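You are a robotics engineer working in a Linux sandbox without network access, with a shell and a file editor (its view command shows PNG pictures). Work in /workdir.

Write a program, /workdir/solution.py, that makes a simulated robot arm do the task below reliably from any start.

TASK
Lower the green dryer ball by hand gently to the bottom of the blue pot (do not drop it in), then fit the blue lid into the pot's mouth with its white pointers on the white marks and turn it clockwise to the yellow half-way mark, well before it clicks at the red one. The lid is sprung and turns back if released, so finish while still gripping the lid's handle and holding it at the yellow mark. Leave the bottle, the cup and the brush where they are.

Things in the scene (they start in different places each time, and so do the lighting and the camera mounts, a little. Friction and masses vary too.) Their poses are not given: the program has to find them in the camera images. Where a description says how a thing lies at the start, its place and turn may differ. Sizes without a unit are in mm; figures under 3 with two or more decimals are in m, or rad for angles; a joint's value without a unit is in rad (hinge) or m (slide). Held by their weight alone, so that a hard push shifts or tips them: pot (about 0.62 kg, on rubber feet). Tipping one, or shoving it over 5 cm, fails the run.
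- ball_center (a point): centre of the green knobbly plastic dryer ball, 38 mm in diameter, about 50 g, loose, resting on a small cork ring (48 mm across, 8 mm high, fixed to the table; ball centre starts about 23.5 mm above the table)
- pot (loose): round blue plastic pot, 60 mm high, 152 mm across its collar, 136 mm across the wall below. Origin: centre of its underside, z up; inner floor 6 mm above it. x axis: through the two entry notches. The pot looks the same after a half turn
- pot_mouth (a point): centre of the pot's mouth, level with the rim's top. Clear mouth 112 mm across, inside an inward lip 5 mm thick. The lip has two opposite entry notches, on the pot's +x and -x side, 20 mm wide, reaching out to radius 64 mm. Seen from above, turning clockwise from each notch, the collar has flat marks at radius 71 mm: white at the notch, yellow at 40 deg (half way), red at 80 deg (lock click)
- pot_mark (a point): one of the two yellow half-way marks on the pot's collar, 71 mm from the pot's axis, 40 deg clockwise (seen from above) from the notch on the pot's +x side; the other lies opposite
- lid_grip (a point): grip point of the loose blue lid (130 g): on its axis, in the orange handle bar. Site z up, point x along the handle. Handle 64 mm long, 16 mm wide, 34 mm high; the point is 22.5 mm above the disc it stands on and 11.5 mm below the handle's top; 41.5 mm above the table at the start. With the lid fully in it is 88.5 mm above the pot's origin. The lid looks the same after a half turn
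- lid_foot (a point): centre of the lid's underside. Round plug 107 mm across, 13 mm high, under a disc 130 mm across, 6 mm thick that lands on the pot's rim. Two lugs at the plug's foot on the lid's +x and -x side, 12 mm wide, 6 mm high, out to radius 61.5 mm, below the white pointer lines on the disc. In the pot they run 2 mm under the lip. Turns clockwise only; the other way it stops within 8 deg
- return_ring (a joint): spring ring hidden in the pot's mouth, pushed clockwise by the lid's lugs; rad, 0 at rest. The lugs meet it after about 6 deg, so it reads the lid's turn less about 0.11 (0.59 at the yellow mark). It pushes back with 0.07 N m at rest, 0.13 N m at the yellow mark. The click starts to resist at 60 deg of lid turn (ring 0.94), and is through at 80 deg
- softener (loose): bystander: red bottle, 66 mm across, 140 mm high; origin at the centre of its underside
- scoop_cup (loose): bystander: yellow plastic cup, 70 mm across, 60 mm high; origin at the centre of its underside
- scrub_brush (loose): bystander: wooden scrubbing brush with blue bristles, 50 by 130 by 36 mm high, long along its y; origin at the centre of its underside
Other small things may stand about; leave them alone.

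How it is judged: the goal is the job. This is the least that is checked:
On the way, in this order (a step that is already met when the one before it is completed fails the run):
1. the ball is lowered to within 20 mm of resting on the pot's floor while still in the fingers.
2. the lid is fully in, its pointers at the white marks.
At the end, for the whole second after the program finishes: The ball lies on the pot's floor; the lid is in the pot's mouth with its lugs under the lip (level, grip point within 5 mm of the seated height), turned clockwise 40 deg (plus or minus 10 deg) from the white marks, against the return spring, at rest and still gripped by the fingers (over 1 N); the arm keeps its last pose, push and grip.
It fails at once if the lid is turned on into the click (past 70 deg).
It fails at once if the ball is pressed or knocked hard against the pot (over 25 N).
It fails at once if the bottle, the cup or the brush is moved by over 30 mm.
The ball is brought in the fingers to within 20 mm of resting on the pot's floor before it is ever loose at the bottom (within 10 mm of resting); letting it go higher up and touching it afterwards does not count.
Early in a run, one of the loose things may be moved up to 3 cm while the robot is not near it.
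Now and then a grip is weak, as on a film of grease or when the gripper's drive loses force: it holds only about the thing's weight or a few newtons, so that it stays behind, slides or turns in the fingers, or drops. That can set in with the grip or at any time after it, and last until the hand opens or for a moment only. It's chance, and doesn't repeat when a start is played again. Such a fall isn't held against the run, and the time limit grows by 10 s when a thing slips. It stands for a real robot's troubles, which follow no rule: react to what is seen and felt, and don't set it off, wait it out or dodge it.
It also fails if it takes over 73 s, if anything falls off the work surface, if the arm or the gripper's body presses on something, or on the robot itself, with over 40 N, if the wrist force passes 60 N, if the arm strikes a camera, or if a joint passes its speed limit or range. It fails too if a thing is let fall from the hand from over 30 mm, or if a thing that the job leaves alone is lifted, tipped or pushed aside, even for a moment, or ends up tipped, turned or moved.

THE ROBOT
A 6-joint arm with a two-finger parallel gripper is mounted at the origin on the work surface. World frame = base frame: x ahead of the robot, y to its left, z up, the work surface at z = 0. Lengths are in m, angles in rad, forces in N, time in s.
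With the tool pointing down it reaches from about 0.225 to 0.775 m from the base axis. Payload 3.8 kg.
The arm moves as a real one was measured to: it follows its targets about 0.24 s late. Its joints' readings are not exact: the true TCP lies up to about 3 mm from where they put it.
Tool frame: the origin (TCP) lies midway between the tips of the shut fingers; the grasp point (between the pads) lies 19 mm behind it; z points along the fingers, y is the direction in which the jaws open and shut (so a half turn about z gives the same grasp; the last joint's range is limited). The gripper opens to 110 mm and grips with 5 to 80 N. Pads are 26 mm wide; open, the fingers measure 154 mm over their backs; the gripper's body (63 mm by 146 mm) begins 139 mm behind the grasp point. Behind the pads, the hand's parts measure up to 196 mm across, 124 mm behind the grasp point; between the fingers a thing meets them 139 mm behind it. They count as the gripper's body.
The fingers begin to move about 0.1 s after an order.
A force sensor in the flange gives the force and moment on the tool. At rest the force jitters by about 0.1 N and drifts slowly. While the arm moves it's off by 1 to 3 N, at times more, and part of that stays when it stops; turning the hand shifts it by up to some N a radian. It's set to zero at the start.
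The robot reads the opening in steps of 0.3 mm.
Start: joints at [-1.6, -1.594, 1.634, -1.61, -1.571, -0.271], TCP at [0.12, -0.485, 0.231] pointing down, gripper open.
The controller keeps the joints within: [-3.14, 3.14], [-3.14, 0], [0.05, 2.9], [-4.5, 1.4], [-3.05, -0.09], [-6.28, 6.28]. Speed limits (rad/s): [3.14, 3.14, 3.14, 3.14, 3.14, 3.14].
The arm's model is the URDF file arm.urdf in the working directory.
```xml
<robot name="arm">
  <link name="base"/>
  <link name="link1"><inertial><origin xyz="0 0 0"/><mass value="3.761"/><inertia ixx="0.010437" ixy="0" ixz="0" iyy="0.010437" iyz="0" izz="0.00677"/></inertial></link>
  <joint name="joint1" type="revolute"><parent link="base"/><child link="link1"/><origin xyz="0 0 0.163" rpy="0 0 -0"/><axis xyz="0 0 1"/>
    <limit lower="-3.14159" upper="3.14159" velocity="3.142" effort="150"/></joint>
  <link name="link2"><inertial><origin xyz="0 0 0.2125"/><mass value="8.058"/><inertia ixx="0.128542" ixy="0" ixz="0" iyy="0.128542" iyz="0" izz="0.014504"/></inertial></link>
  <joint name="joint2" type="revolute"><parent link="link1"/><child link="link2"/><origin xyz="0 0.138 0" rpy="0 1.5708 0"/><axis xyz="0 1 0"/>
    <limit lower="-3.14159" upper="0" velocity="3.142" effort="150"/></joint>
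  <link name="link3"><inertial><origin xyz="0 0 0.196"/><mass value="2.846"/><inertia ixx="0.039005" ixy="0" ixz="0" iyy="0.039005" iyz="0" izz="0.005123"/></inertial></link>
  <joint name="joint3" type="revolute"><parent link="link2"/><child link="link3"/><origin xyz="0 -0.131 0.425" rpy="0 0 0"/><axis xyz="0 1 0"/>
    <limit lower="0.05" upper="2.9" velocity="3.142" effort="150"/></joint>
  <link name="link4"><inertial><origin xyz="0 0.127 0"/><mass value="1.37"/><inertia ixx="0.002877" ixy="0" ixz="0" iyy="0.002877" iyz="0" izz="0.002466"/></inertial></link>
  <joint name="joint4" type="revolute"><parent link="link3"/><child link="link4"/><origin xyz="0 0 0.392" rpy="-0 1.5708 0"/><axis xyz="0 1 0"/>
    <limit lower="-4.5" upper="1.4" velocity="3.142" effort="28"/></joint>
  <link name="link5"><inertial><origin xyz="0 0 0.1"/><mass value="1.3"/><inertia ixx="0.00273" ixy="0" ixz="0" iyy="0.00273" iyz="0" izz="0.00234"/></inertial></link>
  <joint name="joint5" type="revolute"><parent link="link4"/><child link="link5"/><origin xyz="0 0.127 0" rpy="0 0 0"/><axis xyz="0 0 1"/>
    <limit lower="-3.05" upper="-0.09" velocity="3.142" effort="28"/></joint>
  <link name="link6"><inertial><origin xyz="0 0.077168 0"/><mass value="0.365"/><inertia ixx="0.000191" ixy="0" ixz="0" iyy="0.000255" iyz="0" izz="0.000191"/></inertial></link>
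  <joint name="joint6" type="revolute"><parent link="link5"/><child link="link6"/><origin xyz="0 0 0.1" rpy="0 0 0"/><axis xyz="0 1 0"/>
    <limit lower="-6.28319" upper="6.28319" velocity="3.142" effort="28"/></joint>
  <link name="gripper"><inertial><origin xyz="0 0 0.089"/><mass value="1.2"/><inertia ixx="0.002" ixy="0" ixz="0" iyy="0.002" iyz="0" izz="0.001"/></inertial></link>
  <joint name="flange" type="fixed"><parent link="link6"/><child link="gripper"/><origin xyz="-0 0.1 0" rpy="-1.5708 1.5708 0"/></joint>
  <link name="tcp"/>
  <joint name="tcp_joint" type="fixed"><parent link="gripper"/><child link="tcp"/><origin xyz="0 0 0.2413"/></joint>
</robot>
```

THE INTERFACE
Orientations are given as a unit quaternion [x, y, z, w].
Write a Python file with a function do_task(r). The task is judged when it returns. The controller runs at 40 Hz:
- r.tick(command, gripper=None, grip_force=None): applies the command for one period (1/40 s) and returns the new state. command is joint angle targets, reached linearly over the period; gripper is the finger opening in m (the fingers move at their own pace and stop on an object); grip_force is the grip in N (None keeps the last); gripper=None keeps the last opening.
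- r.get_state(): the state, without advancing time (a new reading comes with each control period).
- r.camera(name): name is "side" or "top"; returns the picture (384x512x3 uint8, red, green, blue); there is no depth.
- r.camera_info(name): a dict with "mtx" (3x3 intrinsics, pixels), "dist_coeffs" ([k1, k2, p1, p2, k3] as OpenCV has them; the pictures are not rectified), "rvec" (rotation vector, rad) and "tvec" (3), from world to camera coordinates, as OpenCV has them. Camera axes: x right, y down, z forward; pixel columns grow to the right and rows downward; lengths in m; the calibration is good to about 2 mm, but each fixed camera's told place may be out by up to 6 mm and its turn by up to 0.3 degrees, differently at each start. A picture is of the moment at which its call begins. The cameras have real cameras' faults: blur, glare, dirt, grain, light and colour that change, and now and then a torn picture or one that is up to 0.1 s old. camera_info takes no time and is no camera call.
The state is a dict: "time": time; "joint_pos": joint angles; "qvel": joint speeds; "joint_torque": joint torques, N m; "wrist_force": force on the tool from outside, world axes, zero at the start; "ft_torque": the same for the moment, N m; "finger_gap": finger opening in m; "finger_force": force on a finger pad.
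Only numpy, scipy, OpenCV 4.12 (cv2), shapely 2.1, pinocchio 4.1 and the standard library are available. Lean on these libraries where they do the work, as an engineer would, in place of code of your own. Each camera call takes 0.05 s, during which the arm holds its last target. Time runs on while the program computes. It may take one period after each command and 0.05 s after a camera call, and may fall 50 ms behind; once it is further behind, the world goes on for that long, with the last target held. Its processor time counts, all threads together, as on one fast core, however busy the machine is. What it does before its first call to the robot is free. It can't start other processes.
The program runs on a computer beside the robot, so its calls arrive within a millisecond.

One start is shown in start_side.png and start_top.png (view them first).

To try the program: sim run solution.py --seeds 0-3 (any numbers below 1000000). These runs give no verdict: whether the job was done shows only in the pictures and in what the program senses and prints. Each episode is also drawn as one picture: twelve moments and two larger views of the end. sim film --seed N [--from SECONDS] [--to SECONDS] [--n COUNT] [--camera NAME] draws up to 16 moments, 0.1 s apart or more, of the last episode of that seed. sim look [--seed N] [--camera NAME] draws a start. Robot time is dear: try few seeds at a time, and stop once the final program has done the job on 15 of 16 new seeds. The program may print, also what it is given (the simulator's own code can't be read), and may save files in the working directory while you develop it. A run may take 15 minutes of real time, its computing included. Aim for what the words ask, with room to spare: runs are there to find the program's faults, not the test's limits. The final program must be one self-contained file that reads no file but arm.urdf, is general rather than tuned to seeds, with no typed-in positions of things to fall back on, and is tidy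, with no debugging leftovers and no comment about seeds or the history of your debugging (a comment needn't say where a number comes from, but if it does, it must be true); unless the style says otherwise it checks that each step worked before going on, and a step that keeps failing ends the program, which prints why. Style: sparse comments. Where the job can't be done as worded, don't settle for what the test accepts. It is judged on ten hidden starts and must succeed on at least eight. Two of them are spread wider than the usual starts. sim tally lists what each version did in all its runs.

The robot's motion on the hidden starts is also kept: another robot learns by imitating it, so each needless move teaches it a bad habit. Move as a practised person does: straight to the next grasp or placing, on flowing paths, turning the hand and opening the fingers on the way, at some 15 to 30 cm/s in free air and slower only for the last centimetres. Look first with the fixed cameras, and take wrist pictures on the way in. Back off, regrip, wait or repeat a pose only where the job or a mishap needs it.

View /workdir/start_side.png

View /workdir/start_top.png

```bash
cd /workdir; ls -la; sim --help; sim run --help; sim look --help; sim film --help; nproc; python3 -V; python3 -c "import matplotlib"
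```

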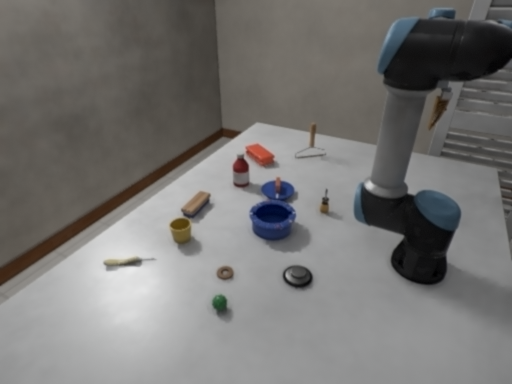

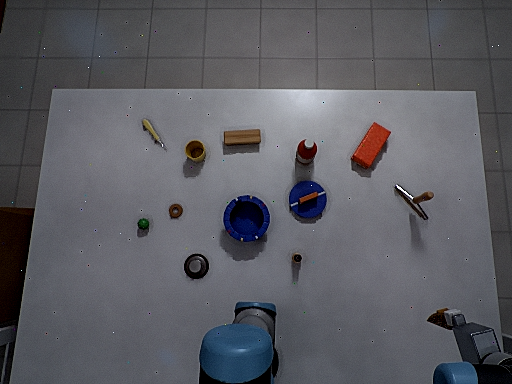

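```text
total 488
drwxr-xr-x  3 agent agent   4096 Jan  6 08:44 .
drwxr-xr-x 23 root  root    4096 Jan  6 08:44 ..
-rw-r--r--  1 agent agent   2853 Jan  1  1970 arm.urdf
drwxr-xr-x  2 agent agent   4096 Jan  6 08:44 pics
-rw-r--r--  1 agent agent 177761 Jan  1  1970 start_side.png
-rw-r--r--  1 agent agent 302696 Jan  1  1970 start_top.png
usage: sim [-h] {run,look,film,tally} ...

positional arguments:
  {run,look,film,tally}

options:
  -h, --help            show this help message and exit
usage: sim run [-h] [--seeds SEEDS] [--film] program

positional arguments:
  program

options:
  -h, --help     show this help message and exit
  --seeds SEEDS
  --film
usage: sim look [-h] [--seed SEED] [--camera CAMERA]

options:
  -h, --help       show this help message and exit
  --seed SEED
  --camera CAMERA
usage: sim film [-h] [--seed SEED] [--from START] [--to STOP] [--n N]
                [--camera CAMERA]

options:
  -h, --help       show this help message and exit
  --seed SEED
  --from START
  --to STOP
  --n N
  --camera CAMERA
4
Python 3.13.15
Traceback (most recent call last):
  File "<string>", line 1, in <module>
    import matplotlib
ModuleNotFoundError: No module named 'matplotlib'
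```

```bash
cd /workdir; ls pics; cat arm.urdf | head -5; python3 -c "
import cv2,numpy as np
a=cv2.imread('start_top.png');b=cv2.imread('start_side.png')
print(a.shape)
A=cv2.resize(a[160:290,120:345],None,fx=6,fy=6,interpolation=cv2.INTER_CUBIC)
B=cv2.resize(b[170:320,150:375],None,fx=6,fy=6,interpolation=cv2.INTER_CUBIC)
cv2.imwrite('/tmp/z.png',np.vstack([A,B]))
"; sim look --seed 1; sim look --seed 2 --camera top; sim tally
```

View /tmp/z.png

```text
<robot name="arm">
  <link name="base"/>
  <link name="link1"><inertial><origin xyz="0 0 0"/><mass value="3.761"/><inertia ixx="0.010437" ixy="0" ixz="0" iyy="0.010437" iyz="0" izz="0.00677"/></inertial></link>
  <joint name="joint1" type="revolute"><parent link="base"/><child link="link1"/><origin xyz="0 0 0.163" rpy="0 0 -0"/><axis xyz="0 0 1"/>
    <limit lower="-3.14159" upper="3.14159" velocity="3.142" effort="150"/></joint>
(384, 512, 3)
picture: /workdir/pics/look_1.png
picture: /workdir/pics/look_2.png
no runs yet
```

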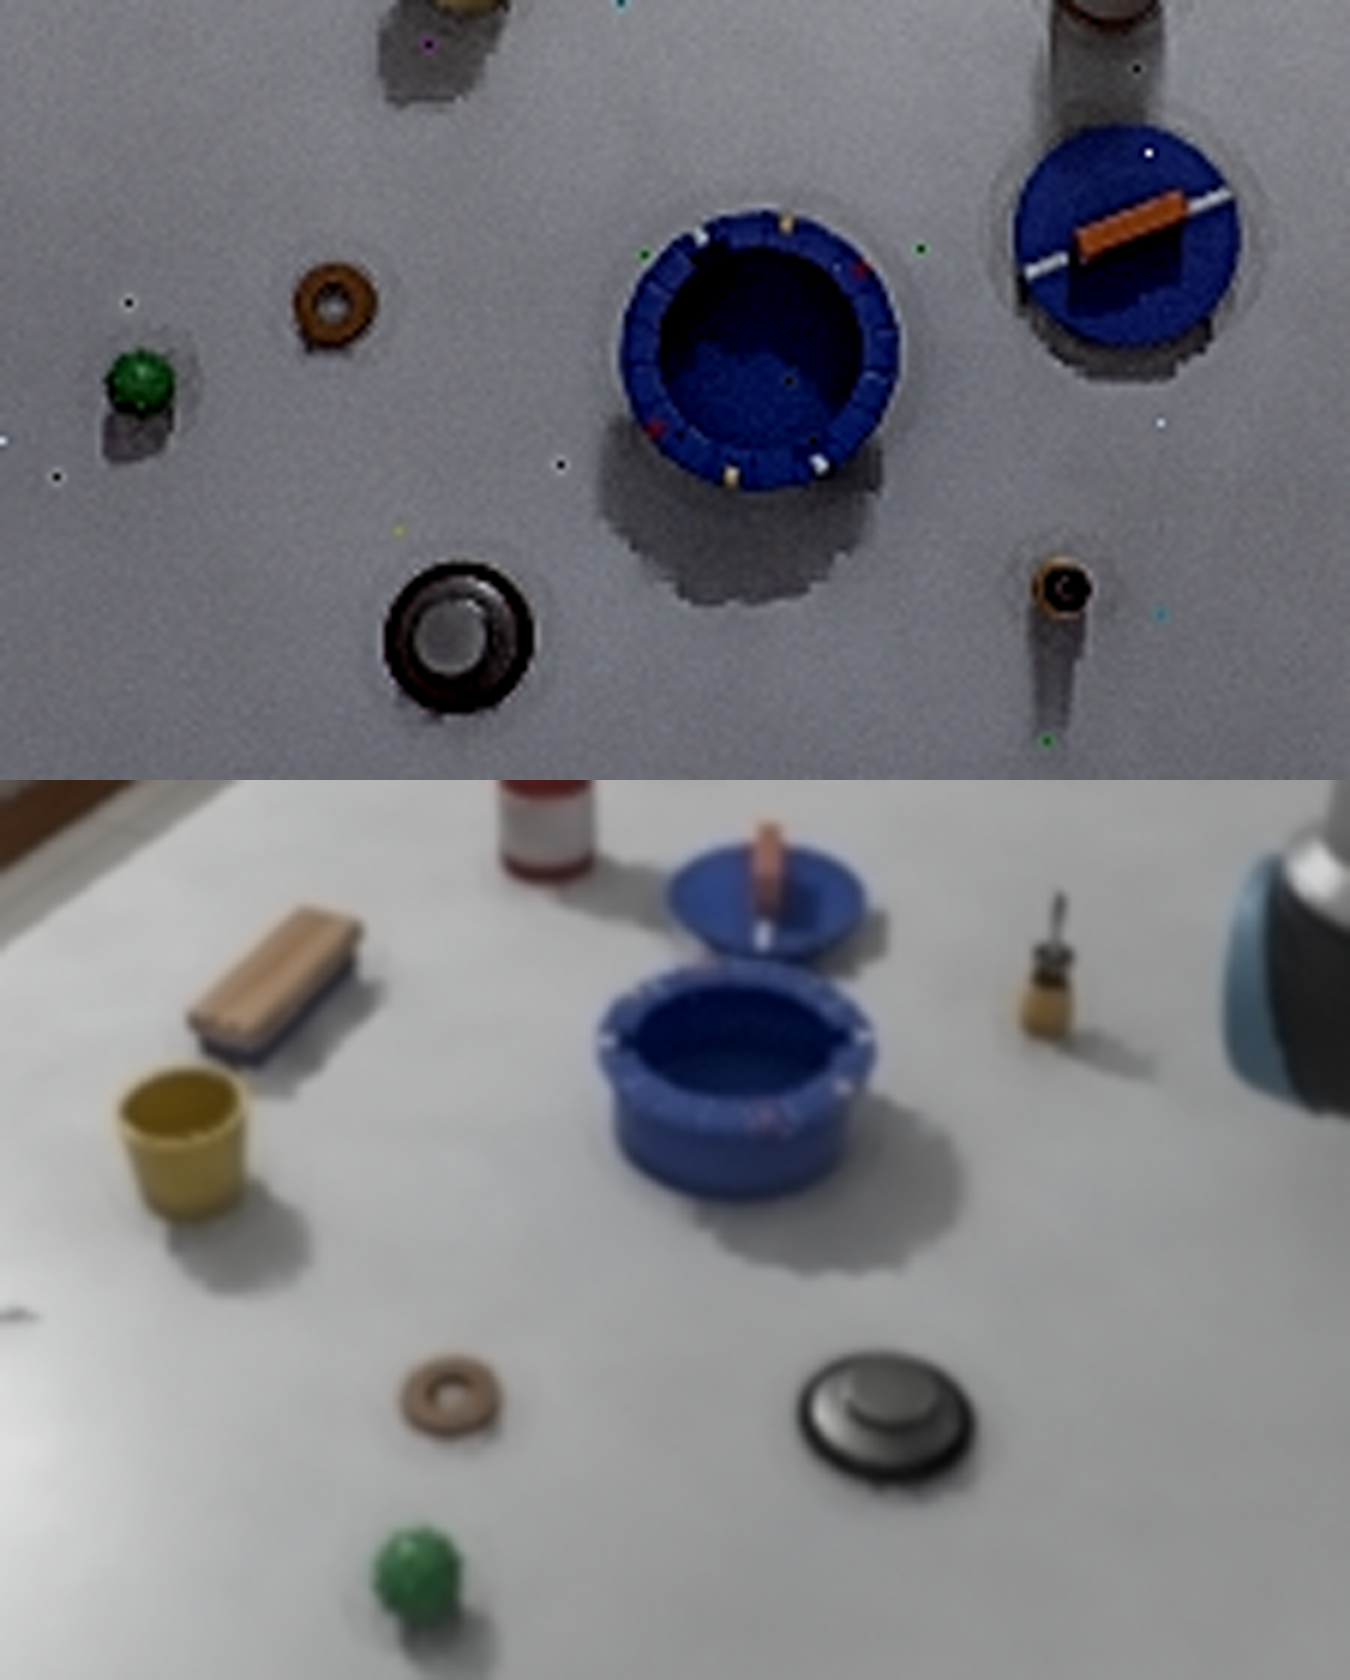

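View /workdir/pics/look_1.png

View /workdir/pics/look_2.png

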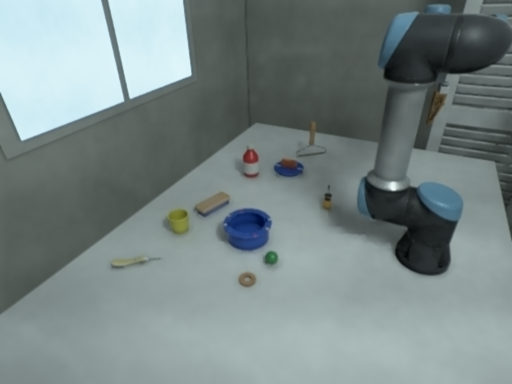

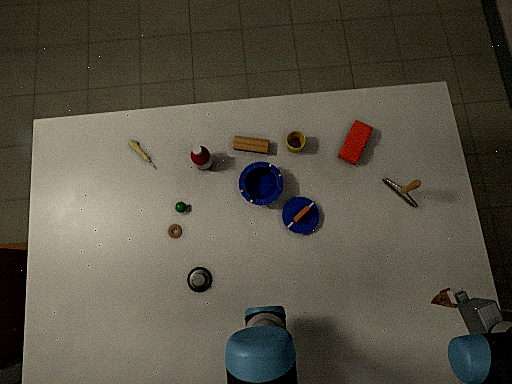

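```bash
mkdir -p /workdir/dev/data; cd /workdir; cat > dev/cap.py <<'E'
import numpy as np, pickle, time, os
def do_task(r):
    out={'info':{n:r.camera_info(n) for n in('top','side')},'top':[],'side':[],'t':[]}
    s=r.get_state(); out['s']=s
    for i in range(6):
        for n in('top','side'):
            out[n].append(r.camera(n)); out['t'].append(r.get_state()['time'])
    k=len([f for f in os.listdir('dev/data') if f.startswith('cap')])
    tag=abs(hash(tuple(np.round(np.ravel(out['info']['top']['tvec']),6))))%100000
    pickle.dump(out,open(f'dev/data/cap_{tag}.pkl','wb'))
    print(tag,out['info'],s,out['t'])
E
time sim run dev/cap.py --seeds 0-3; ls dev/data pics
```

```text
seed 0: ran (1.9 s)
  peaks (forces smoothed over 0.04 s; joint_speed as a share of its limit): {'wrist_N': 0.02, 'joint_speed': 0.0}
  printed:
    19933 {'top': {'mtx': array([[345.12      ,   0.        , 263.21733333],
           [  0.        , 344.74666667, 191.98      ],
           [  0.        ,   0.        ,   1.        ]]), 'dist_coeffs': array([-5.457e-02,  6.415e-02,  2.800e-04, -1.000e-05, -2.073e-02]), 'rvec': array([ 2.08207391, -2.13581827,  0.22613215]), 'tvec': array([-0.02742707,  0.56796698,  1.08726422])}, 'side': {'mtx': array([[340.928,   0.   , 255.5  ],
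           [  0.   , 340.928, 191.5  ],
           [  0.   ,   0.   ,   1.   ]]), 'dist_coeffs': array([-0.05,  0.06,  0.  ,  0.  ,  0.  ]), 'rvec': array([ 0.62820979, -2.48936651,  1.39232626]), 'tvec': array([0.48158747, 0.21689785, 0.98672768])}} {'time': 0.0, 'joint_pos': array([-1.600296, -1.594296,  1.6338  , -1.610304, -1.5708  , -0.271308]), 'qvel': array([ 0.00037712, -0.00045953, -0.00174142,  0.00039689, -0.00151839,
            0.00023659]), 'joint_torque': array([ 1.06475030e-02, -2.33014573e+01, -2.45764514e+01, -2.83415823e+00,
           -1.02054711e-02,  5.14430501e-03]), 'wrist_force': array([0., 0., 0.]), 'ft_torque': array([-7.20445265e-05, -1.01368950e-03,  6.13191323e-04]), 'finger_force': 0.0, 'finger_gap': 0.110514} [0.05, 0.1, 0.15, 0.2, 0.25, 0.3, 0.35, 0.4, 0.45, 0.5, 0.55, 0.6]
seed 1: ran (1.9 s)
  peaks (forces smoothed over 0.04 s; joint_speed as a share of its limit): {'wrist_N': 0.02, 'joint_speed': 0.0}
  printed:
    7900 {'top': {'mtx': array([[345.12      ,   0.        , 263.21733333],
           [  0.        , 344.74666667, 191.98      ],
           [  0.        ,   0.        ,   1.        ]]), 'dist_coeffs': array([-5.457e-02,  6.415e-02,  2.800e-04, -1.000e-05, -2.073e-02]), 'rvec': array([ 2.05890753, -2.14473379,  0.22773276]), 'tvec': array([-0.00385928,  0.56386036,  1.10726912])}, 'side': {'mtx': array([[340.928,   0.   , 255.5  ],
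           [  0.   , 340.928, 191.5  ],
           [  0.   ,   0.   ,   1.   ]]), 'dist_coeffs': array([-0.05,  0.06,  0.  ,  0.  ,  0.  ]), 'rvec': array([ 0.57099006, -2.49691375,  1.3701332 ]), 'tvec': array([0.4931886 , 0.19351927, 1.0086036 ])}} {'time': 0.0, 'joint_pos': array([-1.600296, -1.594296,  1.6338  , -1.610304, -1.5708  , -0.271296]), 'qvel': array([-3.90137603e-04,  8.13331745e-05, -1.57778184e-03,  8.12483006e-04,
            6.16631212e-04,  1.20468339e-03]), 'joint_torque': array([ 1.33926286e-02, -2.33180571e+01, -2.45701861e+01, -2.83227828e+00,
            3.78307808e-03,  1.18691120e-02]), 'wrist_force': array([0., 0., 0.]), 'ft_torque': array([0.01174924, 0.00783237, 0.00442724]), 'finger_force': 0.0, 'finger_gap': 0.110514} [0.05, 0.1, 0.15, 0.2, 0.25, 0.3, 0.35, 0.4, 0.45, 0.5, 0.55, 0.6]
seed 2: ran (1.9 s)
  peaks (forces smoothed over 0.04 s; joint_speed as a share of its limit): {'wrist_N': 0.02, 'joint_speed': 0.0}
  printed:
    7543 {'top': {'mtx': array([[345.12      ,   0.        , 263.21733333],
           [  0.        , 344.74666667, 191.98      ],
           [  0.        ,   0.        ,   1.        ]]), 'dist_coeffs': array([-5.457e-02,  6.415e-02,  2.800e-04, -1.000e-05, -2.073e-02]), 'rvec': array([ 2.00119062, -2.21828687,  0.24510361]), 'tvec': array([0.01909321, 0.57146301, 1.11191913])}, 'side': {'mtx': array([[340.928,   0.   , 255.5  ],
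           [  0.   , 340.928, 191.5  ],
           [  0.   ,   0.   ,   1.   ]]), 'dist_coeffs': array([-0.05,  0.06,  0.  ,  0.  ,  0.  ]), 'rvec': array([ 0.61741435, -2.49394712,  1.37193638]), 'tvec': array([0.49421832, 0.2212234 , 1.02100114])}} {'time': 0.0, 'joint_pos': array([-1.600296, -1.594296,  1.6338  , -1.610304, -1.5708  , -0.271296]), 'qvel': array([-5.28497564e-04, -6.11389739e-04,  7.52250248e-05,  1.25897406e-03,
            7.90220536e-05, -5.79243214e-04]), 'joint_torque': array([ 1.06929788e-02, -2.33292156e+01, -2.45769461e+01, -2.83441058e+00,
           -9.05682359e-03, -9.03788525e-03]), 'wrist_force': array([0., 0., 0.]), 'ft_torque': array([-0.00018036,  0.00170691,  0.00128717]), 'finger_force': 0.0, 'finger_gap': 0.110514} [0.05, 0.1, 0.15, 0.2, 0.25, 0.3, 0.35, 0.4, 0.45, 0.5, 0.55, 0.6]
seed 3: ran (1.9 s)
  peaks (forces smoothed over 0.04 s; joint_speed as a share of its limit): {'wrist_N': 0.02, 'joint_speed': 0.0}
  printed:
    3220 {'top': {'mtx': array([[345.12      ,   0.        , 263.21733333],
           [  0.        , 344.74666667, 191.98      ],
           [  0.        ,   0.        ,   1.        ]]), 'dist_coeffs': array([-5.457e-02,  6.415e-02,  2.800e-04, -1.000e-05, -2.073e-02]), 'rvec': array([ 2.14379302, -2.09614906,  0.18931843]), 'tvec': array([-0.02791188,  0.54889739,  1.12806828])}, 'side': {'mtx': array([[340.928,   0.   , 255.5  ],
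           [  0.   , 340.928, 191.5  ],
           [  0.   ,   0.   ,   1.   ]]), 'dist_coeffs': array([-0.05,  0.06,  0.  ,  0.  ,  0.  ]), 'rvec': array([ 0.60393858, -2.4710757 ,  1.42461345]), 'tvec': array([0.46974988, 0.22369503, 1.01064466])}} {'time': 0.0, 'joint_pos': array([-1.600296, -1.594296,  1.6338  , -1.610304, -1.5708  , -0.271296]), 'qvel': array([-0.00071122,  0.00044011, -0.00050891,  0.00147983, -0.00081245,
           -0.00031869]), 'joint_torque': array([ 9.79110147e-05, -2.33479631e+01, -2.45797980e+01, -2.82020856e+00,
           -3.08323007e-03, -1.73461631e-03]), 'wrist_force': array([0., 0., 0.]), 'ft_torque': array([-0.00924952,  0.00144873,  0.00705114]), 'finger_force': 0.0, 'finger_gap': 0.110514} [0.05, 0.1, 0.15, 0.2, 0.25, 0.3, 0.35, 0.4, 0.45, 0.5, 0.55, 0.6]
4 run
dev/data:
cap_19933.pkl
cap_3220.pkl
cap_7543.pkl
cap_7900.pkl

pics:
look_1.png
look_2.png

real	0m7.282s
user	0m0.035s
sys	0m0.007s
```

```bash
cd /workdir; cat > dev/cap.py <<'E'
import numpy as np, pickle, time, os
def do_task(r):
    out={'info':{n:r.camera_info(n) for n in('top','side')},'top':[],'side':[],'t':[]}
    s=r.get_state(); out['s']=s
    for i in range(6):
        for n in('top','side'):
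            out[n].append(r.camera(n)); out['t'].append(r.get_state()['time'])
    tag=abs(hash(tuple(np.round(np.ravel(out['info']['top']['tvec']),6))))%100000
    pickle.dump(out,open(f'dev/data/cap_{tag}.pkl','wb'))
    print(tag)
E
sim run dev/cap.py --seeds 4-19 | grep -v -e peaks -e printed | paste - - | tee /tmp/map.txt
cd dev/data; mv cap_19933.pkl s0.pkl; mv cap_7900.pkl s1.pkl; mv cap_7543.pkl s2.pkl; mv cap_3220.pkl s3.pkl
awk '{gsub(":","",$2); print "mv cap_"$NF".pkl s"$2".pkl"}' /tmp/map.txt | grep -v run.pkl | sh; ls
cd /workdir; python3 -c "
import pickle,cv2,numpy as np
for n,crop in(('top',(slice(80,320),slice(90,430))),('side',(slice(120,360),slice(90,430)))):
  T=[]
  for s in range(20):
    d=pickle.load(open(f'dev/data/s{s}.pkl','rb'))
    im=d[n][0][crop][...,::-1].copy(); cv2.putText(im,str(s),(3,15),0,.5,(0,255,255)); T.append(im)
  cv2.imwrite(f'/tmp/{n}.png',np.vstack([np.hstack(T[i:i+4]) for i in range(0,20,4)]))
  R=cv2.Rodrigues(d['info'][n]['rvec'])[0]; print(-R.T@d['info'][n]['tvec'])
"
```

View /tmp/top.png

View /tmp/side.png

```text
seed 4: ran (1.9 s)	    55872
seed 5: ran (1.9 s)	    39194
seed 6: ran (1.9 s)	    39736
seed 7: ran (1.9 s)	    79271
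seed 8: ran (1.9 s)	    64915
seed 9: ran (1.9 s)	    30776
seed 10: ran (1.9 s)	    34413
seed 11: ran (1.9 s)	    50174
seed 12: ran (1.9 s)	    87146
seed 13: ran (1.9 s)	    92182
seed 14: ran (1.9 s)	    72804
seed 15: ran (1.9 s)	    44987
seed 16: ran (1.9 s)	    64751
seed 17: ran (1.9 s)	    7045
seed 18: ran (1.9 s)	    54975
seed 19: ran (1.9 s)	    29908
16 run	
s0.pkl
s1.pkl
s10.pkl
s11.pkl
s12.pkl
s13.pkl
s14.pkl
s15.pkl
s16.pkl
s17.pkl
s18.pkl
s19.pkl
s2.pkl
s3.pkl
s4.pkl
s5.pkl
s6.pkl
s7.pkl
s8.pkl
s9.pkl
[ 0.34029198 -0.0354291   1.20283164]
[0.09549724 0.87054021 0.72130965]
```

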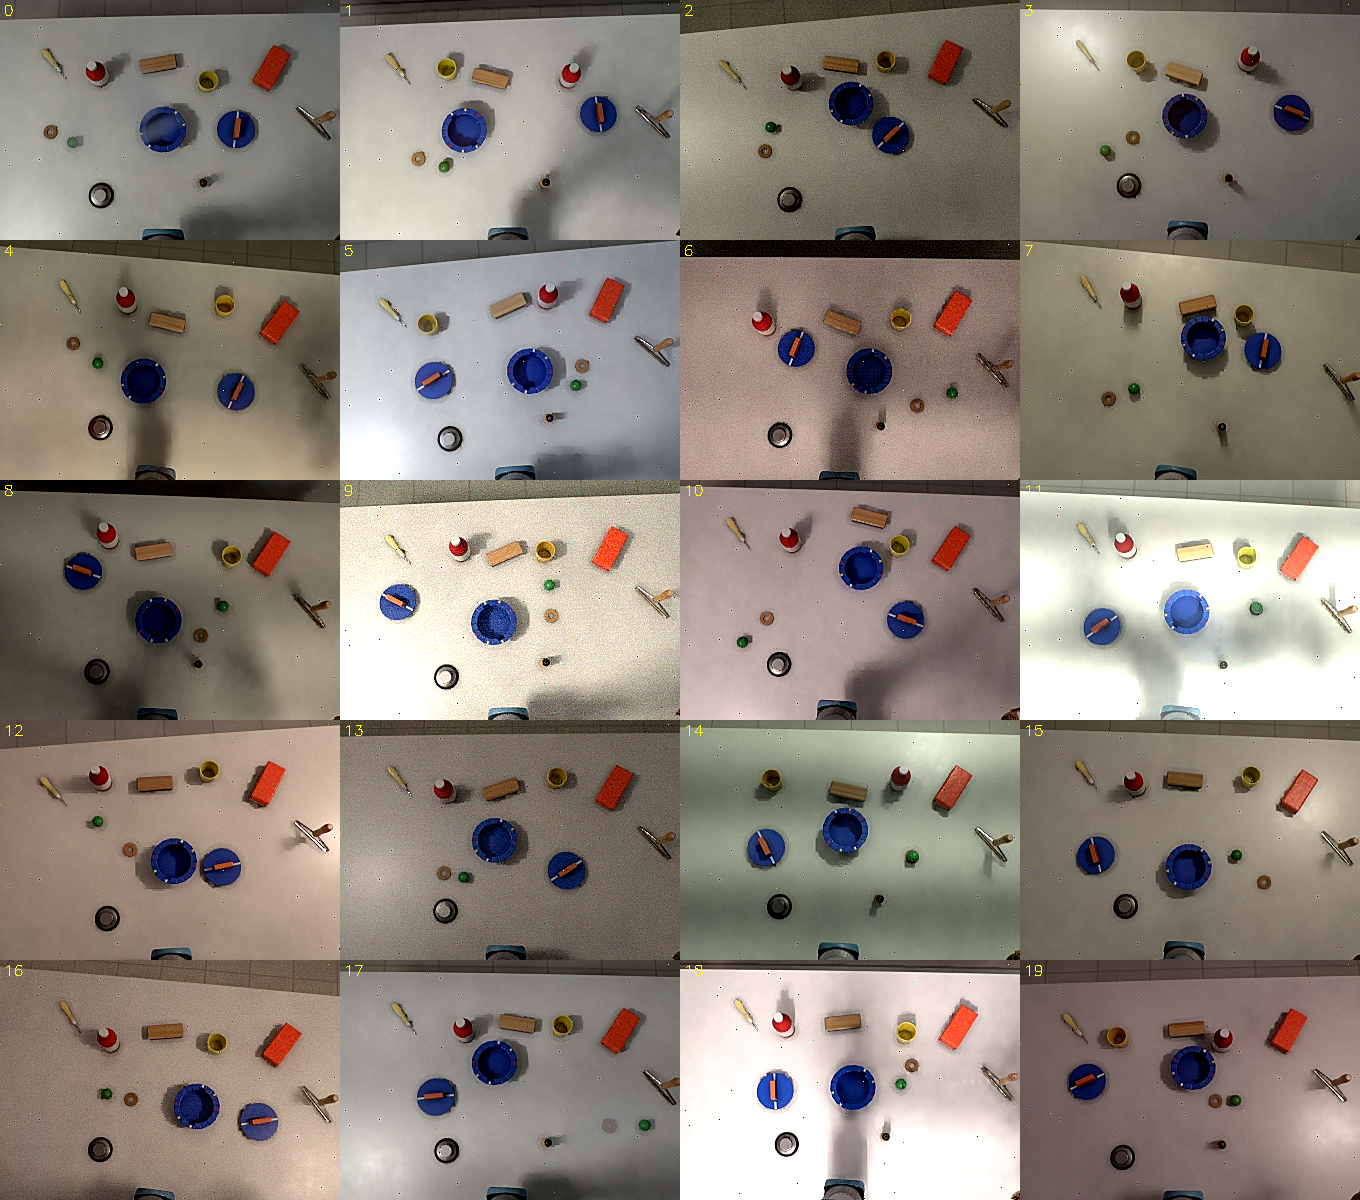

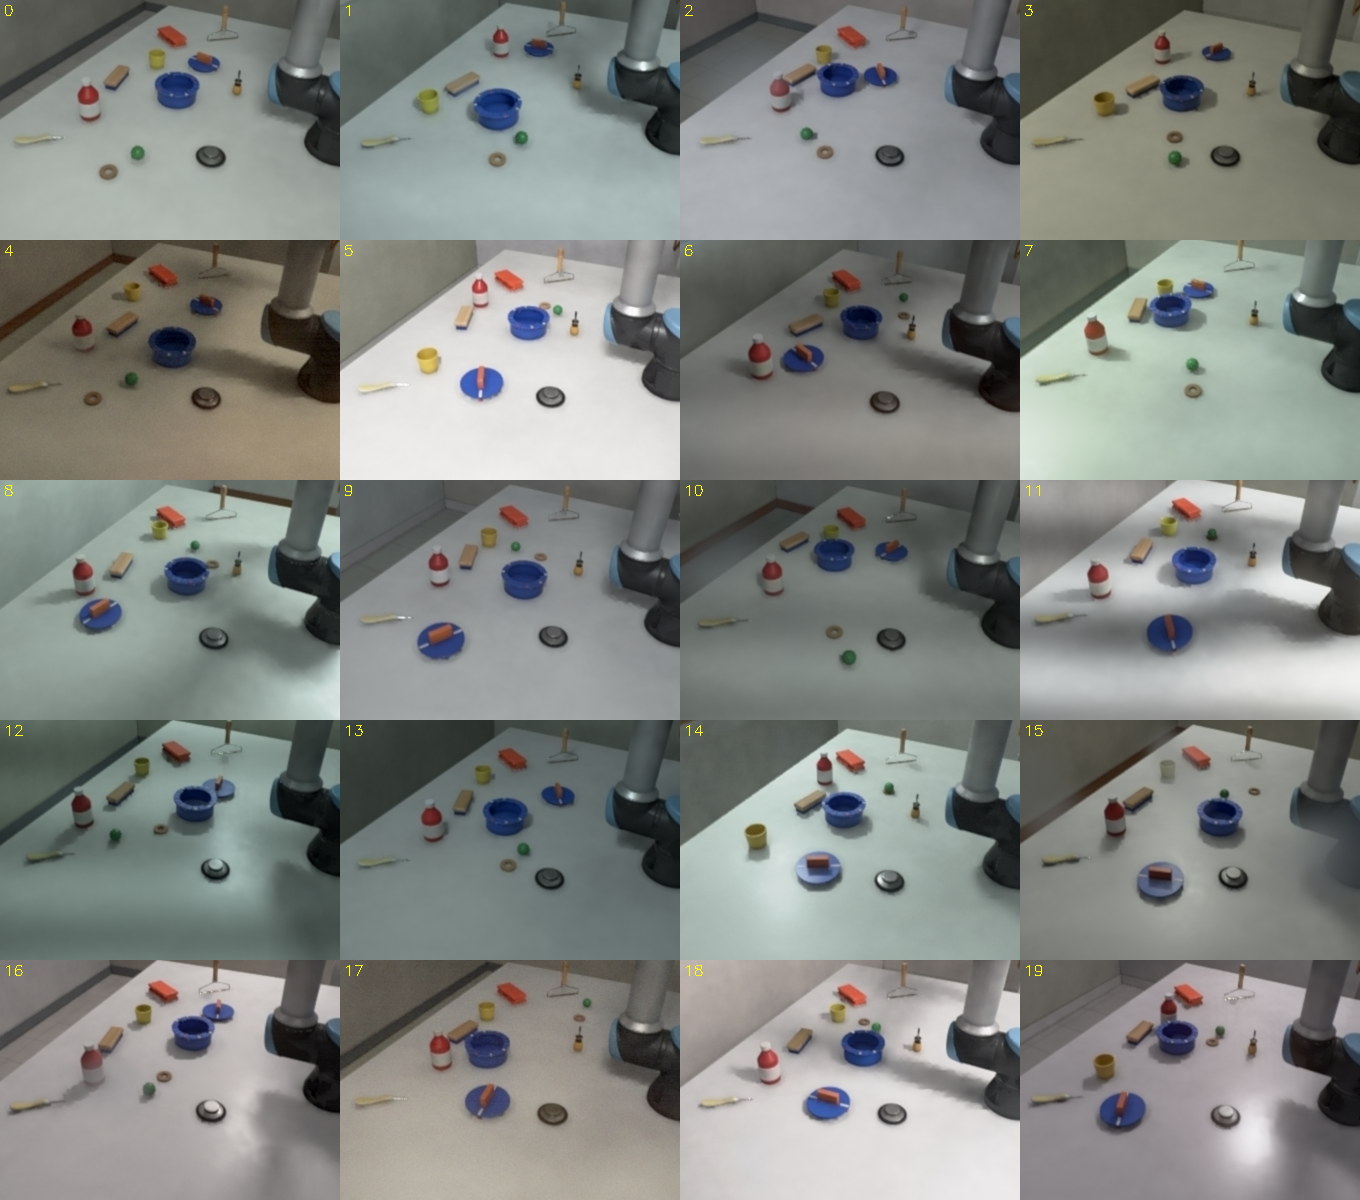

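```bash
cd /workdir; cat > dev/zoom.py <<'E'
import pickle,cv2,numpy as np
T=[];S=[]
for s in (0,6,8,9,11,12,14,19):
    d=pickle.load(open(f'dev/data/s{s}.pkl','rb'))
    for n,L in(('top',T),('side',S)):
        im=d[n][0].astype(int)
        m=cv2.blur(((im[...,2]-im[...,0])>30).astype(np.float32),(35,35)); m[:,350:]=0; m[290:]=0; m[:150]=0
        y,x=np.unravel_index(m.argmax(),m.shape)
        L.append(cv2.resize(d[n][0][y-32:y+32,x-32:x+32,::-1],None,fx=6,fy=6,interpolation=0))
    print(s,[round(float(np.abs(d['top'][i].astype(int)-d['top'][0]).mean()),1) for i in range(6)],[round(float(d['top'][i].mean()),1) for i in range(6)],[round(float(np.abs(d['side'][i].astype(int)-d['side'][0]).mean()),1) for i in range(6)])
cv2.imwrite('/tmp/z.png',np.vstack([np.hstack(T[:4]),np.hstack(S[:4]),np.hstack(T[4:]),np.hstack(S[4:])]))
d=pickle.load(open(f'dev/data/s0.pkl','rb'))
for i in range(3):
    im=d['top'][i]; e=np.abs(im.astype(int)-cv2.medianBlur(im,3)).max(2)[100:130,350:450]>60; print(np.argwhere(e)[:8].tolist())
E
python3 dev/zoom.py
```

View /tmp/z.png

```text
0 [0.0, 1.9, 1.9, 1.9, 1.9, 1.9] [100.8, 100.5, 100.6, 100.7, 100.8, 100.9] [0.0, 0.4, 0.4, 3.9, 0.4, 1.6]
6 [0.0, 10.7, 11.8, 12.0, 11.1, 10.1] [104.8, 104.0, 103.9, 105.3, 106.0, 105.4] [0.0, 5.7, 8.0, 8.5, 7.1, 1.7]
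8 [0.0, 7.0, 11.4, 11.7, 8.1, 3.1] [81.9, 80.5, 79.0, 79.3, 81.0, 81.9] [0.0, 18.0, 17.8, 9.6, 12.4, 11.0]
9 [0.0, 14.3, 14.4, 14.4, 14.3, 14.4] [168.1, 167.9, 168.0, 168.0, 168.0, 167.6] [0.0, 4.6, 2.1, 1.7, 1.2, 0.5]
11 [0.0, 18.4, 28.9, 30.8, 23.4, 6.4] [198.1, 198.2, 202.0, 204.8, 203.1, 198.7] [0.0, 19.8, 31.8, 34.7, 25.4, 6.6]
12 [0.0, 3.0, 3.0, 3.0, 3.0, 3.0] [109.1, 108.9, 109.2, 109.1, 109.1, 109.1] [0.0, 7.5, 12.6, 13.1, 9.7, 4.2]
14 [0.0, 15.1, 24.2, 24.7, 17.8, 5.5] [97.8, 100.7, 101.2, 98.2, 95.8, 96.9] [0.0, 2.9, 2.8, 2.7, 1.7, 6.7]
19 [0.0, 1.9, 1.9, 1.9, 1.9, 1.9] [85.6, 85.6, 85.5, 85.6, 85.6, 85.5] [0.0, 0.4, 0.7, 0.4, 0.4, 0.4]
[[2, 29]]
[[2, 29]]
[[2, 29]]
```

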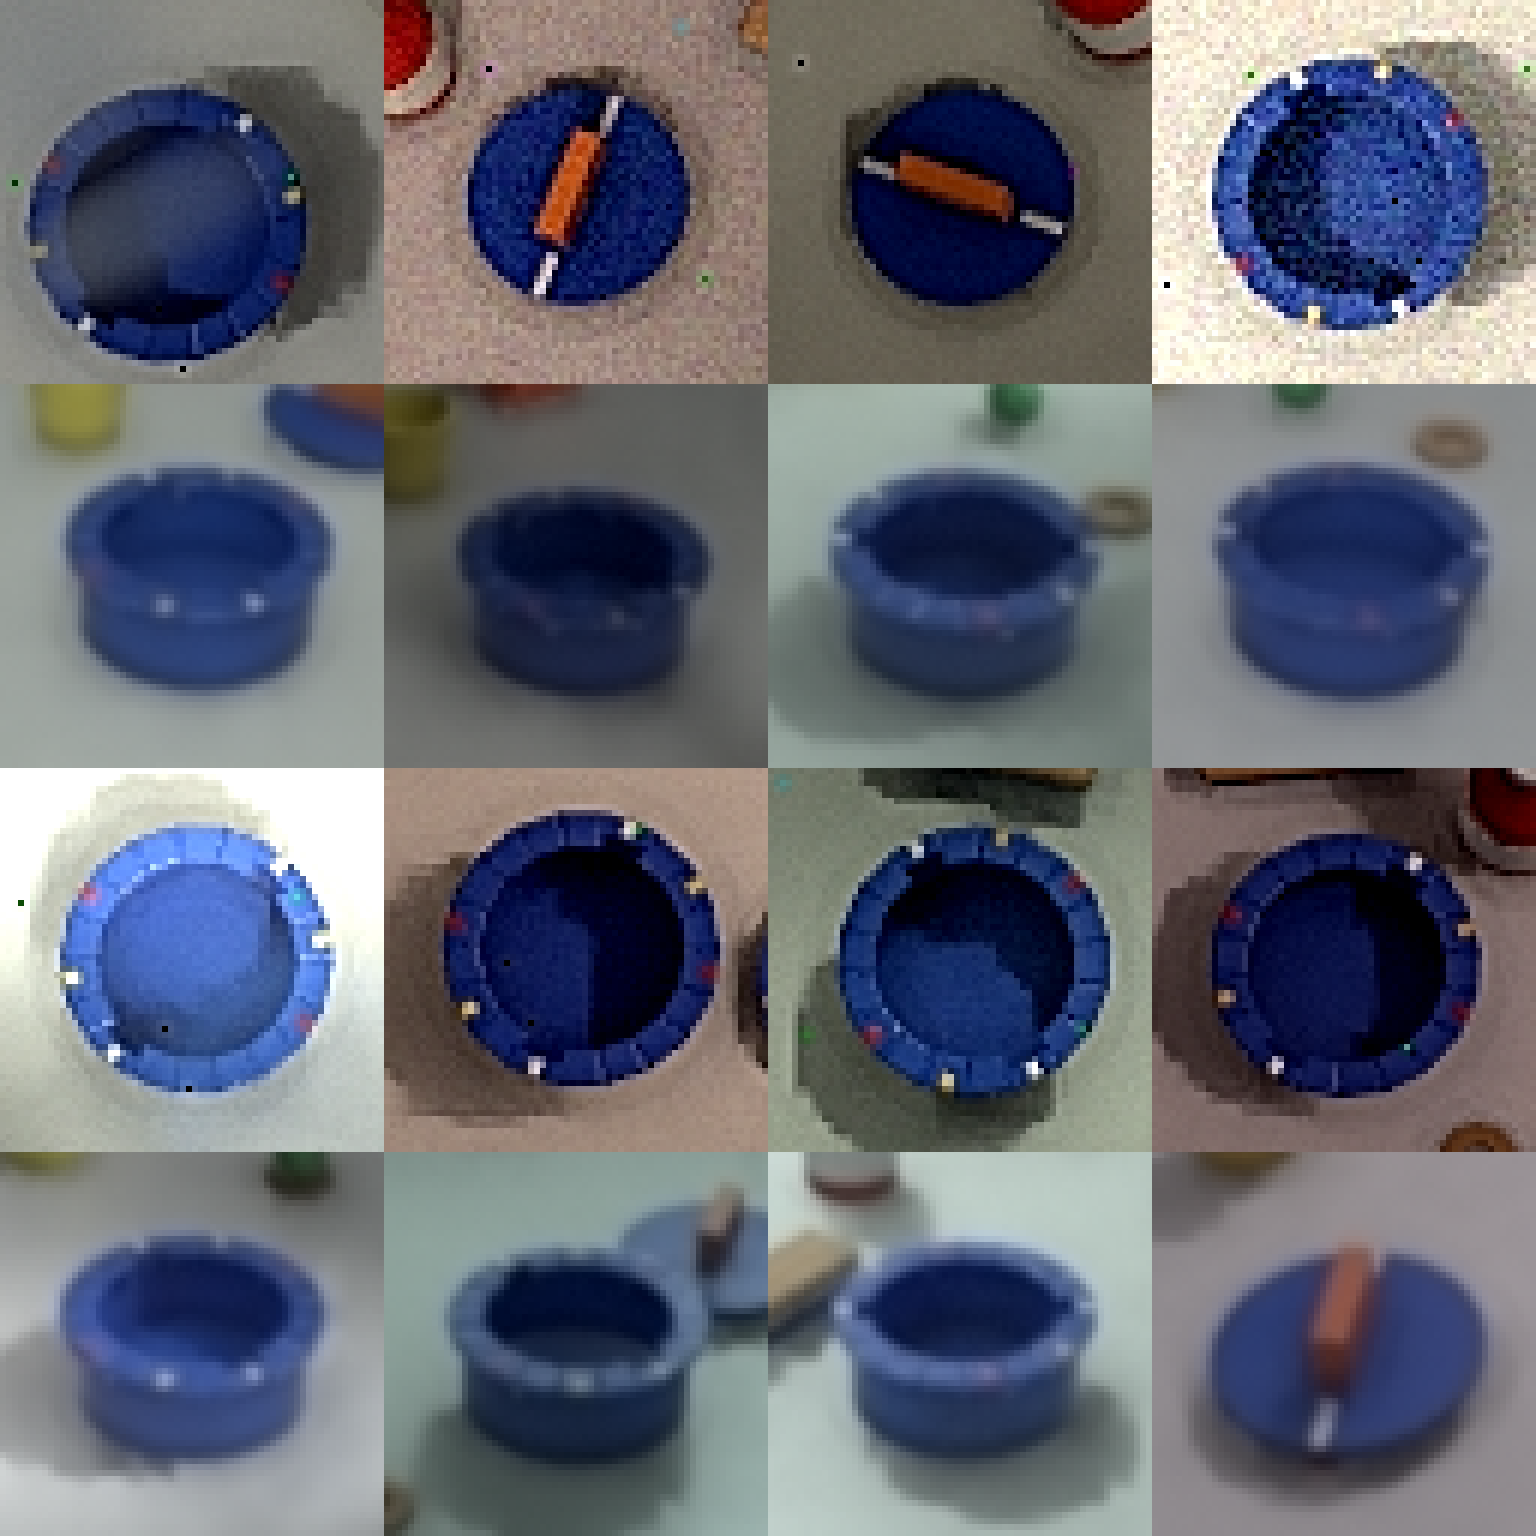

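```bash
cd /workdir; cat > dev/vis.py <<'E'
import cv2, numpy as np, shapely
from scipy.ndimage import map_coordinates, gaussian_filter1d
cv2.setNumThreads(1)
POT_H=.060
POT_SHAPE=[(.076,.060,.050),(.068,.055,.0)]
LID_SHAPE=[(.065,.019,.013),(.0535,.013,0.)]
CELL=.003
GRID=np.stack(np.meshgrid(np.arange(.15,.85,CELL),np.arange(-.55,.55,CELL),indexing='ij'),-1)

def unit(a): return np.stack([np.cos(a),np.sin(a)],-1)
def at(xy,z):
    xy=np.asarray(xy,float); return np.concatenate([xy,np.broadcast_to(z,xy.shape[:-1])[...,None]],-1)
def sample(im,uv):
    uv=np.asarray(uv,np.float32); m=uv.reshape(-1,uv.shape[-2],2)
    return cv2.remap(im,m,None,cv2.INTER_LINEAR,borderMode=cv2.BORDER_REPLICATE).reshape(uv.shape[:-1]+im.shape[2:])
def ring(r0,r1):
    n=int(r1/CELL)+1; d=np.hypot(*np.mgrid[-n:n+1,-n:n+1])*CELL
    k=((d>=r0)&(d<=r1)).astype(np.float32); return k/k.sum()
def ring_mean(m,r0,r1): return cv2.filter2D(m,-1,ring(r0,r1))

class Camera:
    def __init__(s,info):
        s.K=np.array(info['mtx'],float); s.D=np.ravel(info['dist_coeffs']).astype(float)
        s.R=cv2.Rodrigues(np.array(info['rvec'],float))[0]; s.t=np.ravel(info['tvec']).astype(float)
        s.pos=-s.R.T@s.t
    def project(s,P):
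        c=np.asarray(P)@s.R.T+s.t; x,y=c[...,0]/c[...,2],c[...,1]/c[...,2]
        k1,k2,p1,p2,k3=s.D; r=x*x+y*y; f=1+r*(k1+r*(k2+r*k3))
        return np.stack([s.K[0,0]*(x*f+2*p1*x*y+p2*(r+2*x*x))+s.K[0,2], s.K[1,1]*(y*f+p1*(r+2*y*y)+2*p2*x*y)+s.K[1,2]],-1)
    def on_plane(s,uv,z):
        n=cv2.undistortPoints(np.array(uv,float).reshape(1,1,2),s.K,s.D).ravel()
        d=s.R.T@np.append(n,1); return (s.pos+d*(z-s.pos[2])/d[2])[:2]

def balance(im,cam):
    im=im.astype(np.float32)
    w=np.median(sample(im,cam.project(at(GRID[20:-30:8,40:-40:8],0.))).reshape(-1,3),0)
    return im/w
def tints(im):
    r,g,b=cv2.split(im); s=r+g+b+.3
    return dict(blue=(b-np.maximum(r,g))/s, green=(g-np.maximum(r,b))/s, red=(r-np.maximum(g,b))/s)

def peak(score):
    i=np.unravel_index(score.argmax(),score.shape); return GRID[i].copy(),score[i]

def coarse(cam,im):
    t=tints(cv2.medianBlur(im,3))
    plan=lambda k,z,lo,hi: np.clip((sample(t[k],cam.project(at(GRID,z)))-lo)/(hi-lo),0,1)
    g=plan('green',.02,0.0,.15)
    ball=peak(ring_mean(g,0,.016)-ring_mean(g,.026,.036))
    b=plan('blue',.019,.02,.12); o=plan('red',.04,.02,.12)
    lid=peak(np.minimum(ring_mean(b,.04,.062),1.5*ring_mean(o,0,.012))+.5*ring_mean(b,.04,.062)-.5*ring_mean(b,.07,.08))
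    b=plan('blue',POT_H,.02,.12)
    sc=ring_mean(b,.058,.074)-.5*ring_mean(b,.082,.092)
    sc[np.linalg.norm(GRID-lid[0],axis=-1)<.1]=0
    return ball,lid,peak(sc)

A=unit(np.linspace(0,2*np.pi,48,endpoint=False))
def outline(cam,p,shape,n=96):
    parts=[shapely.convex_hull(shapely.multipoints(cam.project(np.vstack([at(r*A,z0),at(r*A,z1)])+p))) for r,z0,z1 in shape]
    e=shapely.orient_polygons(shapely.union_all(parts)).exterior
    uv=shapely.get_coordinates(shapely.line_interpolate_point(e,np.arange(n)/n,normalized=True))
    d=np.roll(uv,-1,0)-np.roll(uv,1,0); d/=np.linalg.norm(d,axis=1)[:,None]
    return uv,np.c_[d[:,1],-d[:,0]]

def fit_outline(cam,f,p,shape,dbg=None):
    p=np.array(p,float)
    for reach in (3.,2.,1.5):
        uv,n=outline(cam,p,shape)
        s=np.arange(-reach-2,reach+2.01,.25)
        g=-gaussian_filter1d(sample(f,uv[:,None]+s[:,None]*n[:,None]),2.4,axis=1,order=1)[:,7:-7]; s=s[7:-7]
        i=g[:,1:-1].argmax(1)+1; k=np.arange(len(i)); a,b,c=g[k,i-1],g[k,i],g[k,i+1]
        ok=(b>=a)&(b>=c)&(b>.3*np.percentile(b,75))
        d=s[i]+.25*np.clip(.5*(a-c)/np.minimum(a-2*b+c,-1e-9),-1,1)
        J=np.c_[n,np.ones(len(n))]; w=ok*1.; 
        for _ in range(6):
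            x=np.linalg.solve((J.T*w)@J+np.diag([.01,.01,1]),(J.T*w)@d)
            res=d-J@x; w=ok/(1+(res/.3)**2)
        ref=p+[0,0,shape[0][1]]
        p[:2]=cam.on_plane(cam.project(ref)+x[:2],ref[2])
    if dbg is not None: dbg.update(uv=uv,n=n,d=d,res=res,ok=ok,x=x)
    return p[:2],w.mean(),x[2]

def pot_marks(cam,im,xy):
    a=np.radians(np.arange(0,360,.5)); rad=np.arange(.066,.0731,.001)
    c=sample(im,cam.project(at(xy+rad[:,None,None]*unit(a),POT_H))).mean(0)
    c=c-np.median(c,0)
    c=gaussian_filter1d(c,3,axis=0,mode='wrap')
    white=c[:,0]+c[:,1]; yellow=c[:,0]+c[:,1]-.5*c[:,2]; red=c[:,0]-.5*c[:,2]-.5*c[:,1]
    sc=white+np.roll(yellow,80)+2*np.roll(red,160)
    i=(sc[:360]+sc[360:]).argmax()
    out=[]
    for k in (0,360,-80,280):
        idx=(i+k+np.arange(-10,11)); w=np.maximum(white[idx%720]-.3*white[idx%720].max(),0); out.append((w@idx/w.sum()-k)*.5)
    return i*.5,np.array(out)
E
cat > dev/t1.py <<'E'
import sys,pickle,time; sys.path.insert(0,'dev')
from vis import *
np.set_printoptions(precision=1,suppress=True,linewidth=200)
for s in range(20):
    d=pickle.load(open(f'dev/data/s{s}.pkl','rb'))
    top,side=Camera(d['info']['top']),Camera(d['info']['side'])
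    t0=time.time()
    im=balance(d['top'][0],top); ball,lid,pot=coarse(top,im); t1=time.time()
    si=balance(d['side'][0],side)
    o=[]
    for cam,I in((top,im),(side,si)):
      for f in (I[...,2]-I[...,0],-I[...,0]):
        o.append((fit_outline(cam,f,at(pot[0],0.),POT_SHAPE),fit_outline(cam,f,at(lid[0],0.),LID_SHAPE)))
    p=o[0][0][0]; l=o[0][1][0]
    y,m=pot_marks(top,im,p)
    print(s,'%.2f %.2f %.2f'%(ball[1],lid[1],pot[1]),ball[0]*1e3,'pot',p*1e3,*[(k[0][0]-p)*1e3 for k in o[1:]],'lid',l*1e3,*[(k[1][0]-l)*1e3 for k in o[1:]],y,m-y,np.array([k[j][2] for j in(0,1) for k in o]),'%.3f'%(t1-t0))
E
python3 dev/t1.py
```

```text
0 0.50 1.46 0.97 [480. 308.] pot [512.   -4.3] [ 0.2 -0.7] [-9.7  6.3] [-10.3   7.1] lid [ 511.9 -253.7] [-0.1 -0.2] [-10.    9.4] [-10.7  11.7] 141.0 [-0.1 -0.3  0.4 -0.4] [-0.1  0.1 -0.9 -0.5 -0.3 -0.1 -0.8 -0.4] 0.058
1 0.94 1.46 0.97 [393. 221.] pot [510.2 142.4] [ 0.4 -0.5] [ 2.2 -8.1] [ 1.9 -7.4] lid [ 555.7 -324.9] [-0.1 -0.1] [ 1.3 -7.1] [ 0.4 -5.7] 36.0 [ 0.2 -0.2 -0.   0.1] [-0.2  0.1 -0.6 -0.3 -0.4 -0.1 -0.4 -0.2] 0.057
2 0.99 1.46 0.98 [555. 251.] pot [606.7 -35.4] [-1.3  1.1] [0.7 6.8] [-1.2  8.3] lid [ 487.9 -161.5] [-1.   0.5] [-0.3  9.2] [-1.1 11. ] 147.0 [-0.3  0.9  0.9 -0.6] [-0.6  0.1 -0.6 -0.4 -0.  -0.  -0.7 -0.3] 0.052
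3 0.90 1.46 0.95 [414. 290.] pot [535.7  13.8] [0.2 0.3] [ 7.8 -9.8] [ 1.5 -1. ] lid [ 562.6 -362.2] [-0.2  0.4] [  6.  -16.2] [ 1.3 -2.8] 6.5 [ 0.6 -0.4  0.9 -0.9] [-0.5  0.1 -0.5 -0.2 -0.7 -0.1 -0.3 -0.1] 0.048
4 1.00 1.47 0.97 [513. 242.] pot [460.4  68.6] [0.5 1.2] [ 4.3 -2.1] [2.1 8. ] lid [ 456.6 -249. ] [-0.1  0. ] [ 5.1 -2.1] [ 2.6 11.9] 146.0 [-0.8  0.8  0.2  0. ] [-1.  -0.  -0.5 -0.5 -0.7 -0.1 -0.3 -0.4] 0.052
5 1.00 1.45 0.97 [ 429. -238.] pot [489.9 -85.3] [ 0.1 -0.4] [2.2 0. ] [1.5 1.4] lid [498.5 246.1] [-0.1 -0.5] [0.1 1.1] [-0.9  2. ] 162.5 [-0.2  0.1 -0.1  0.1] [-0.1  0.1 -0.8 -0.3 -0.3 -0.1 -0.9 -0.4] 0.046
6 0.99 1.47 0.97 [ 441. -379.] pot [509.1 -96.7] [0.5 0.6] [ 4.8 -3. ] [3.  0.8] lid [591.8 157.9] [-0.4 -0.2] [ 4.7 -0.2] [4.  2.4] 170.0 [-0.2  0.5  0.   0.1] [-0.9  0.1 -0.7 -0.2 -0.6 -0.1 -0.7 -0.1] 0.046
7 1.00 1.46 0.98 [426. 173.] pot [619.6 -44.4] [-1.5 -0.1] [5.9 1.6] [2.7 4.3] lid [ 605.8 -256.4] [-0.3 -0.6] [5.1 0.7] [3.7 5.9] 158.0 [ 0.3 -0.1  0.8 -0.5] [-0.4  0.2 -0.3 -0.2 -0.6 -0.1 -0.7 -0.2] 0.052
8 1.00 1.45 0.98 [ 528. -223.] pot [469.7   0.9] [ 2.3 -0.8] [-0.  -8.9] [-0.6 -6.7] lid [640.5 268.1] [-0.4  2. ] [-2.8 -3. ] [-4.6 -1.3] 23.0 [-1.5  1.7 -0.8  1. ] [-0.6  0.2 -0.4 -0.2 -0.4 -0.  -0.4 -0.2] 0.052
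9 0.99 1.42 0.97 [ 606. -163.] pot [477.7  36.2] [0.2 0.4] [-8.4 13.9] [-9.1 15. ] lid [570.  376.8] [-0.3 -0.3] [-11.2   9.7] [-12.9  11. ] 22.0 [ 1.  -0.8  1.  -0.6] [-0.3  0.1 -0.9 -0.6 -0.5 -0.1 -0.7 -0.5] 0.053
10 1.00 1.47 0.97 [369. 332.] pot [632.9 -68.6] [ 0.2 -0.4] [-2.8 11.2] [-3.5 12.7] lid [ 459.9 -228.7] [ 0.4 -0.3] [-1.1 12.8] [-1.8 14.7] 151.5 [ 0.3 -0.2  0.6 -0.4] [-0.4 -0.  -0.7 -0.4 -0.4 -0.  -0.8 -0.4] 0.048
11 0.63 1.45 0.97 [ 528. -244.] pot [494.   -0.2] [0.4 0.1] [14.5 -4.2] [13.6 -1.8] lid [430.5 293. ] [ 0.1 -0.1] [13.  -1.2] [12.9 -0.8] 142.5 [ 0.3 -0.7  0.3 -0.9] [-0.   0.1 -0.5 -0.2 -0.3 -0.1 -0.5 -0.2] 0.045
12 1.00 1.47 0.98 [633. 224.] pot [468.  -30.5] [ 0.2 -0.3] [ 5.7 -2.2] [ 4.7 -0.7] lid [ 439.7 -193.7] [-0.1 -0.5] [ 5.5 -1.8] [ 5.2 -1. ] 154.0 [ 0.7 -1.1  0.3 -0.3] [-0.7  0.1 -0.3 -0.2 -0.7 -0.  -0.2 -0.1] 0.050
13 0.99 1.47 0.98 [414. 146.] pot [537.5  36.5] [-0.6  0. ] [-6.8 -2.7] [-7.7 -2. ] lid [ 434.6 -209. ] [ 0.  -0.3] [-6.4 -1.7] [-7.7  0.2] 161.0 [-0.4  0.2 -0.2 -0.4] [-0.2  0.2 -0.5 -0.3 -0.3 -0.  -0.6 -0.3] 0.046
14 0.99 1.46 0.98 [ 474. -244.] pot [554.4  -8.6] [-0.6  0.2] [ 6.8 -7. ] [ 4.8 -4.5] lid [493.5 264.9] [-0.4  0.2] [ 6.6 -5.4] [ 3.4 -1. ] 29.0 [ 0.   0.1 -0.2  0.1] [-0.1  0.2 -0.4 -0.2 -0.3  0.   0.2  0.6] 0.054
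15 0.99 1.46 0.98 [ 486. -169.] pot [434.1  -2.6] [ 0.2 -0.2] [-2.  -0.1] [-4.   2.9] lid [468. 323.] [-1.  -0.2] [-3.  -0.3] [-6.1  4. ] 143.5 [ 0.1 -0.3 -0.3  0.5] [-0.4  0.2 -0.7 -0.3 -0.4  0.  -0.3  0.4] 0.058
16 1.00 1.44 0.98 [483. 200.] pot [ 467.3 -111.3] [-0.1 -0.6] [11.8 -9.8] [10.4 -4.7] lid [ 439.8 -331.7] [-0.5  4. ] [12.4 -9.6] [7.4 2.2] 167.5 [ 1.4 -1.1  1.1 -0.6] [-0.6  0.1 -0.7 -0.2 -0.7  0.9 -1.   0.5] 0.053
17 1.00 1.45 0.97 [ 387. -457.] pot [587.6  53.9] [-0.9  0.3] [ 11.2 -14. ] [  8.3 -10.6] lid [470.9 255.3] [-0.  -0.8] [ 7.3 -7.9] [ 7.5 -8.1] 169.5 [-0.8  0.4  0.2 -0.5] [-0.4  0.  -1.1 -0.1 -0.3 -0.  -1.3 -0.1] 0.058
18 0.99 1.46 0.97 [ 513. -181.] pot [493.3 -15.6] [ 0.7 -1.6] [-0.3  2.9] [-2.1  6.4] lid [480.3 255.6] [ 0.1 -0.1] [-1.2  4.4] [-2.9  8.4] 146.5 [ 0.8 -1.2  0.5 -0.3] [-0.5 -0.  -0.9 -0.4 -0.4 -0.2 -0.5 -0.2] 0.052
19 1.00 1.46 0.97 [ 483. -184.] pot [595.1 -37.9] [-0.6  0.2] [  7.4 -12.6] [ 3.8 -6.9] lid [562.5 334.9] [-0.2  0.2] [ 5.5 -5.3] [ 3.9 -3.4] 145.0 [ 0.6 -1.   0.8 -1.1] [-0.6  0.  -0.5 -0.2 -0.7 -0.1 -0.7 -0.1] 0.048
```

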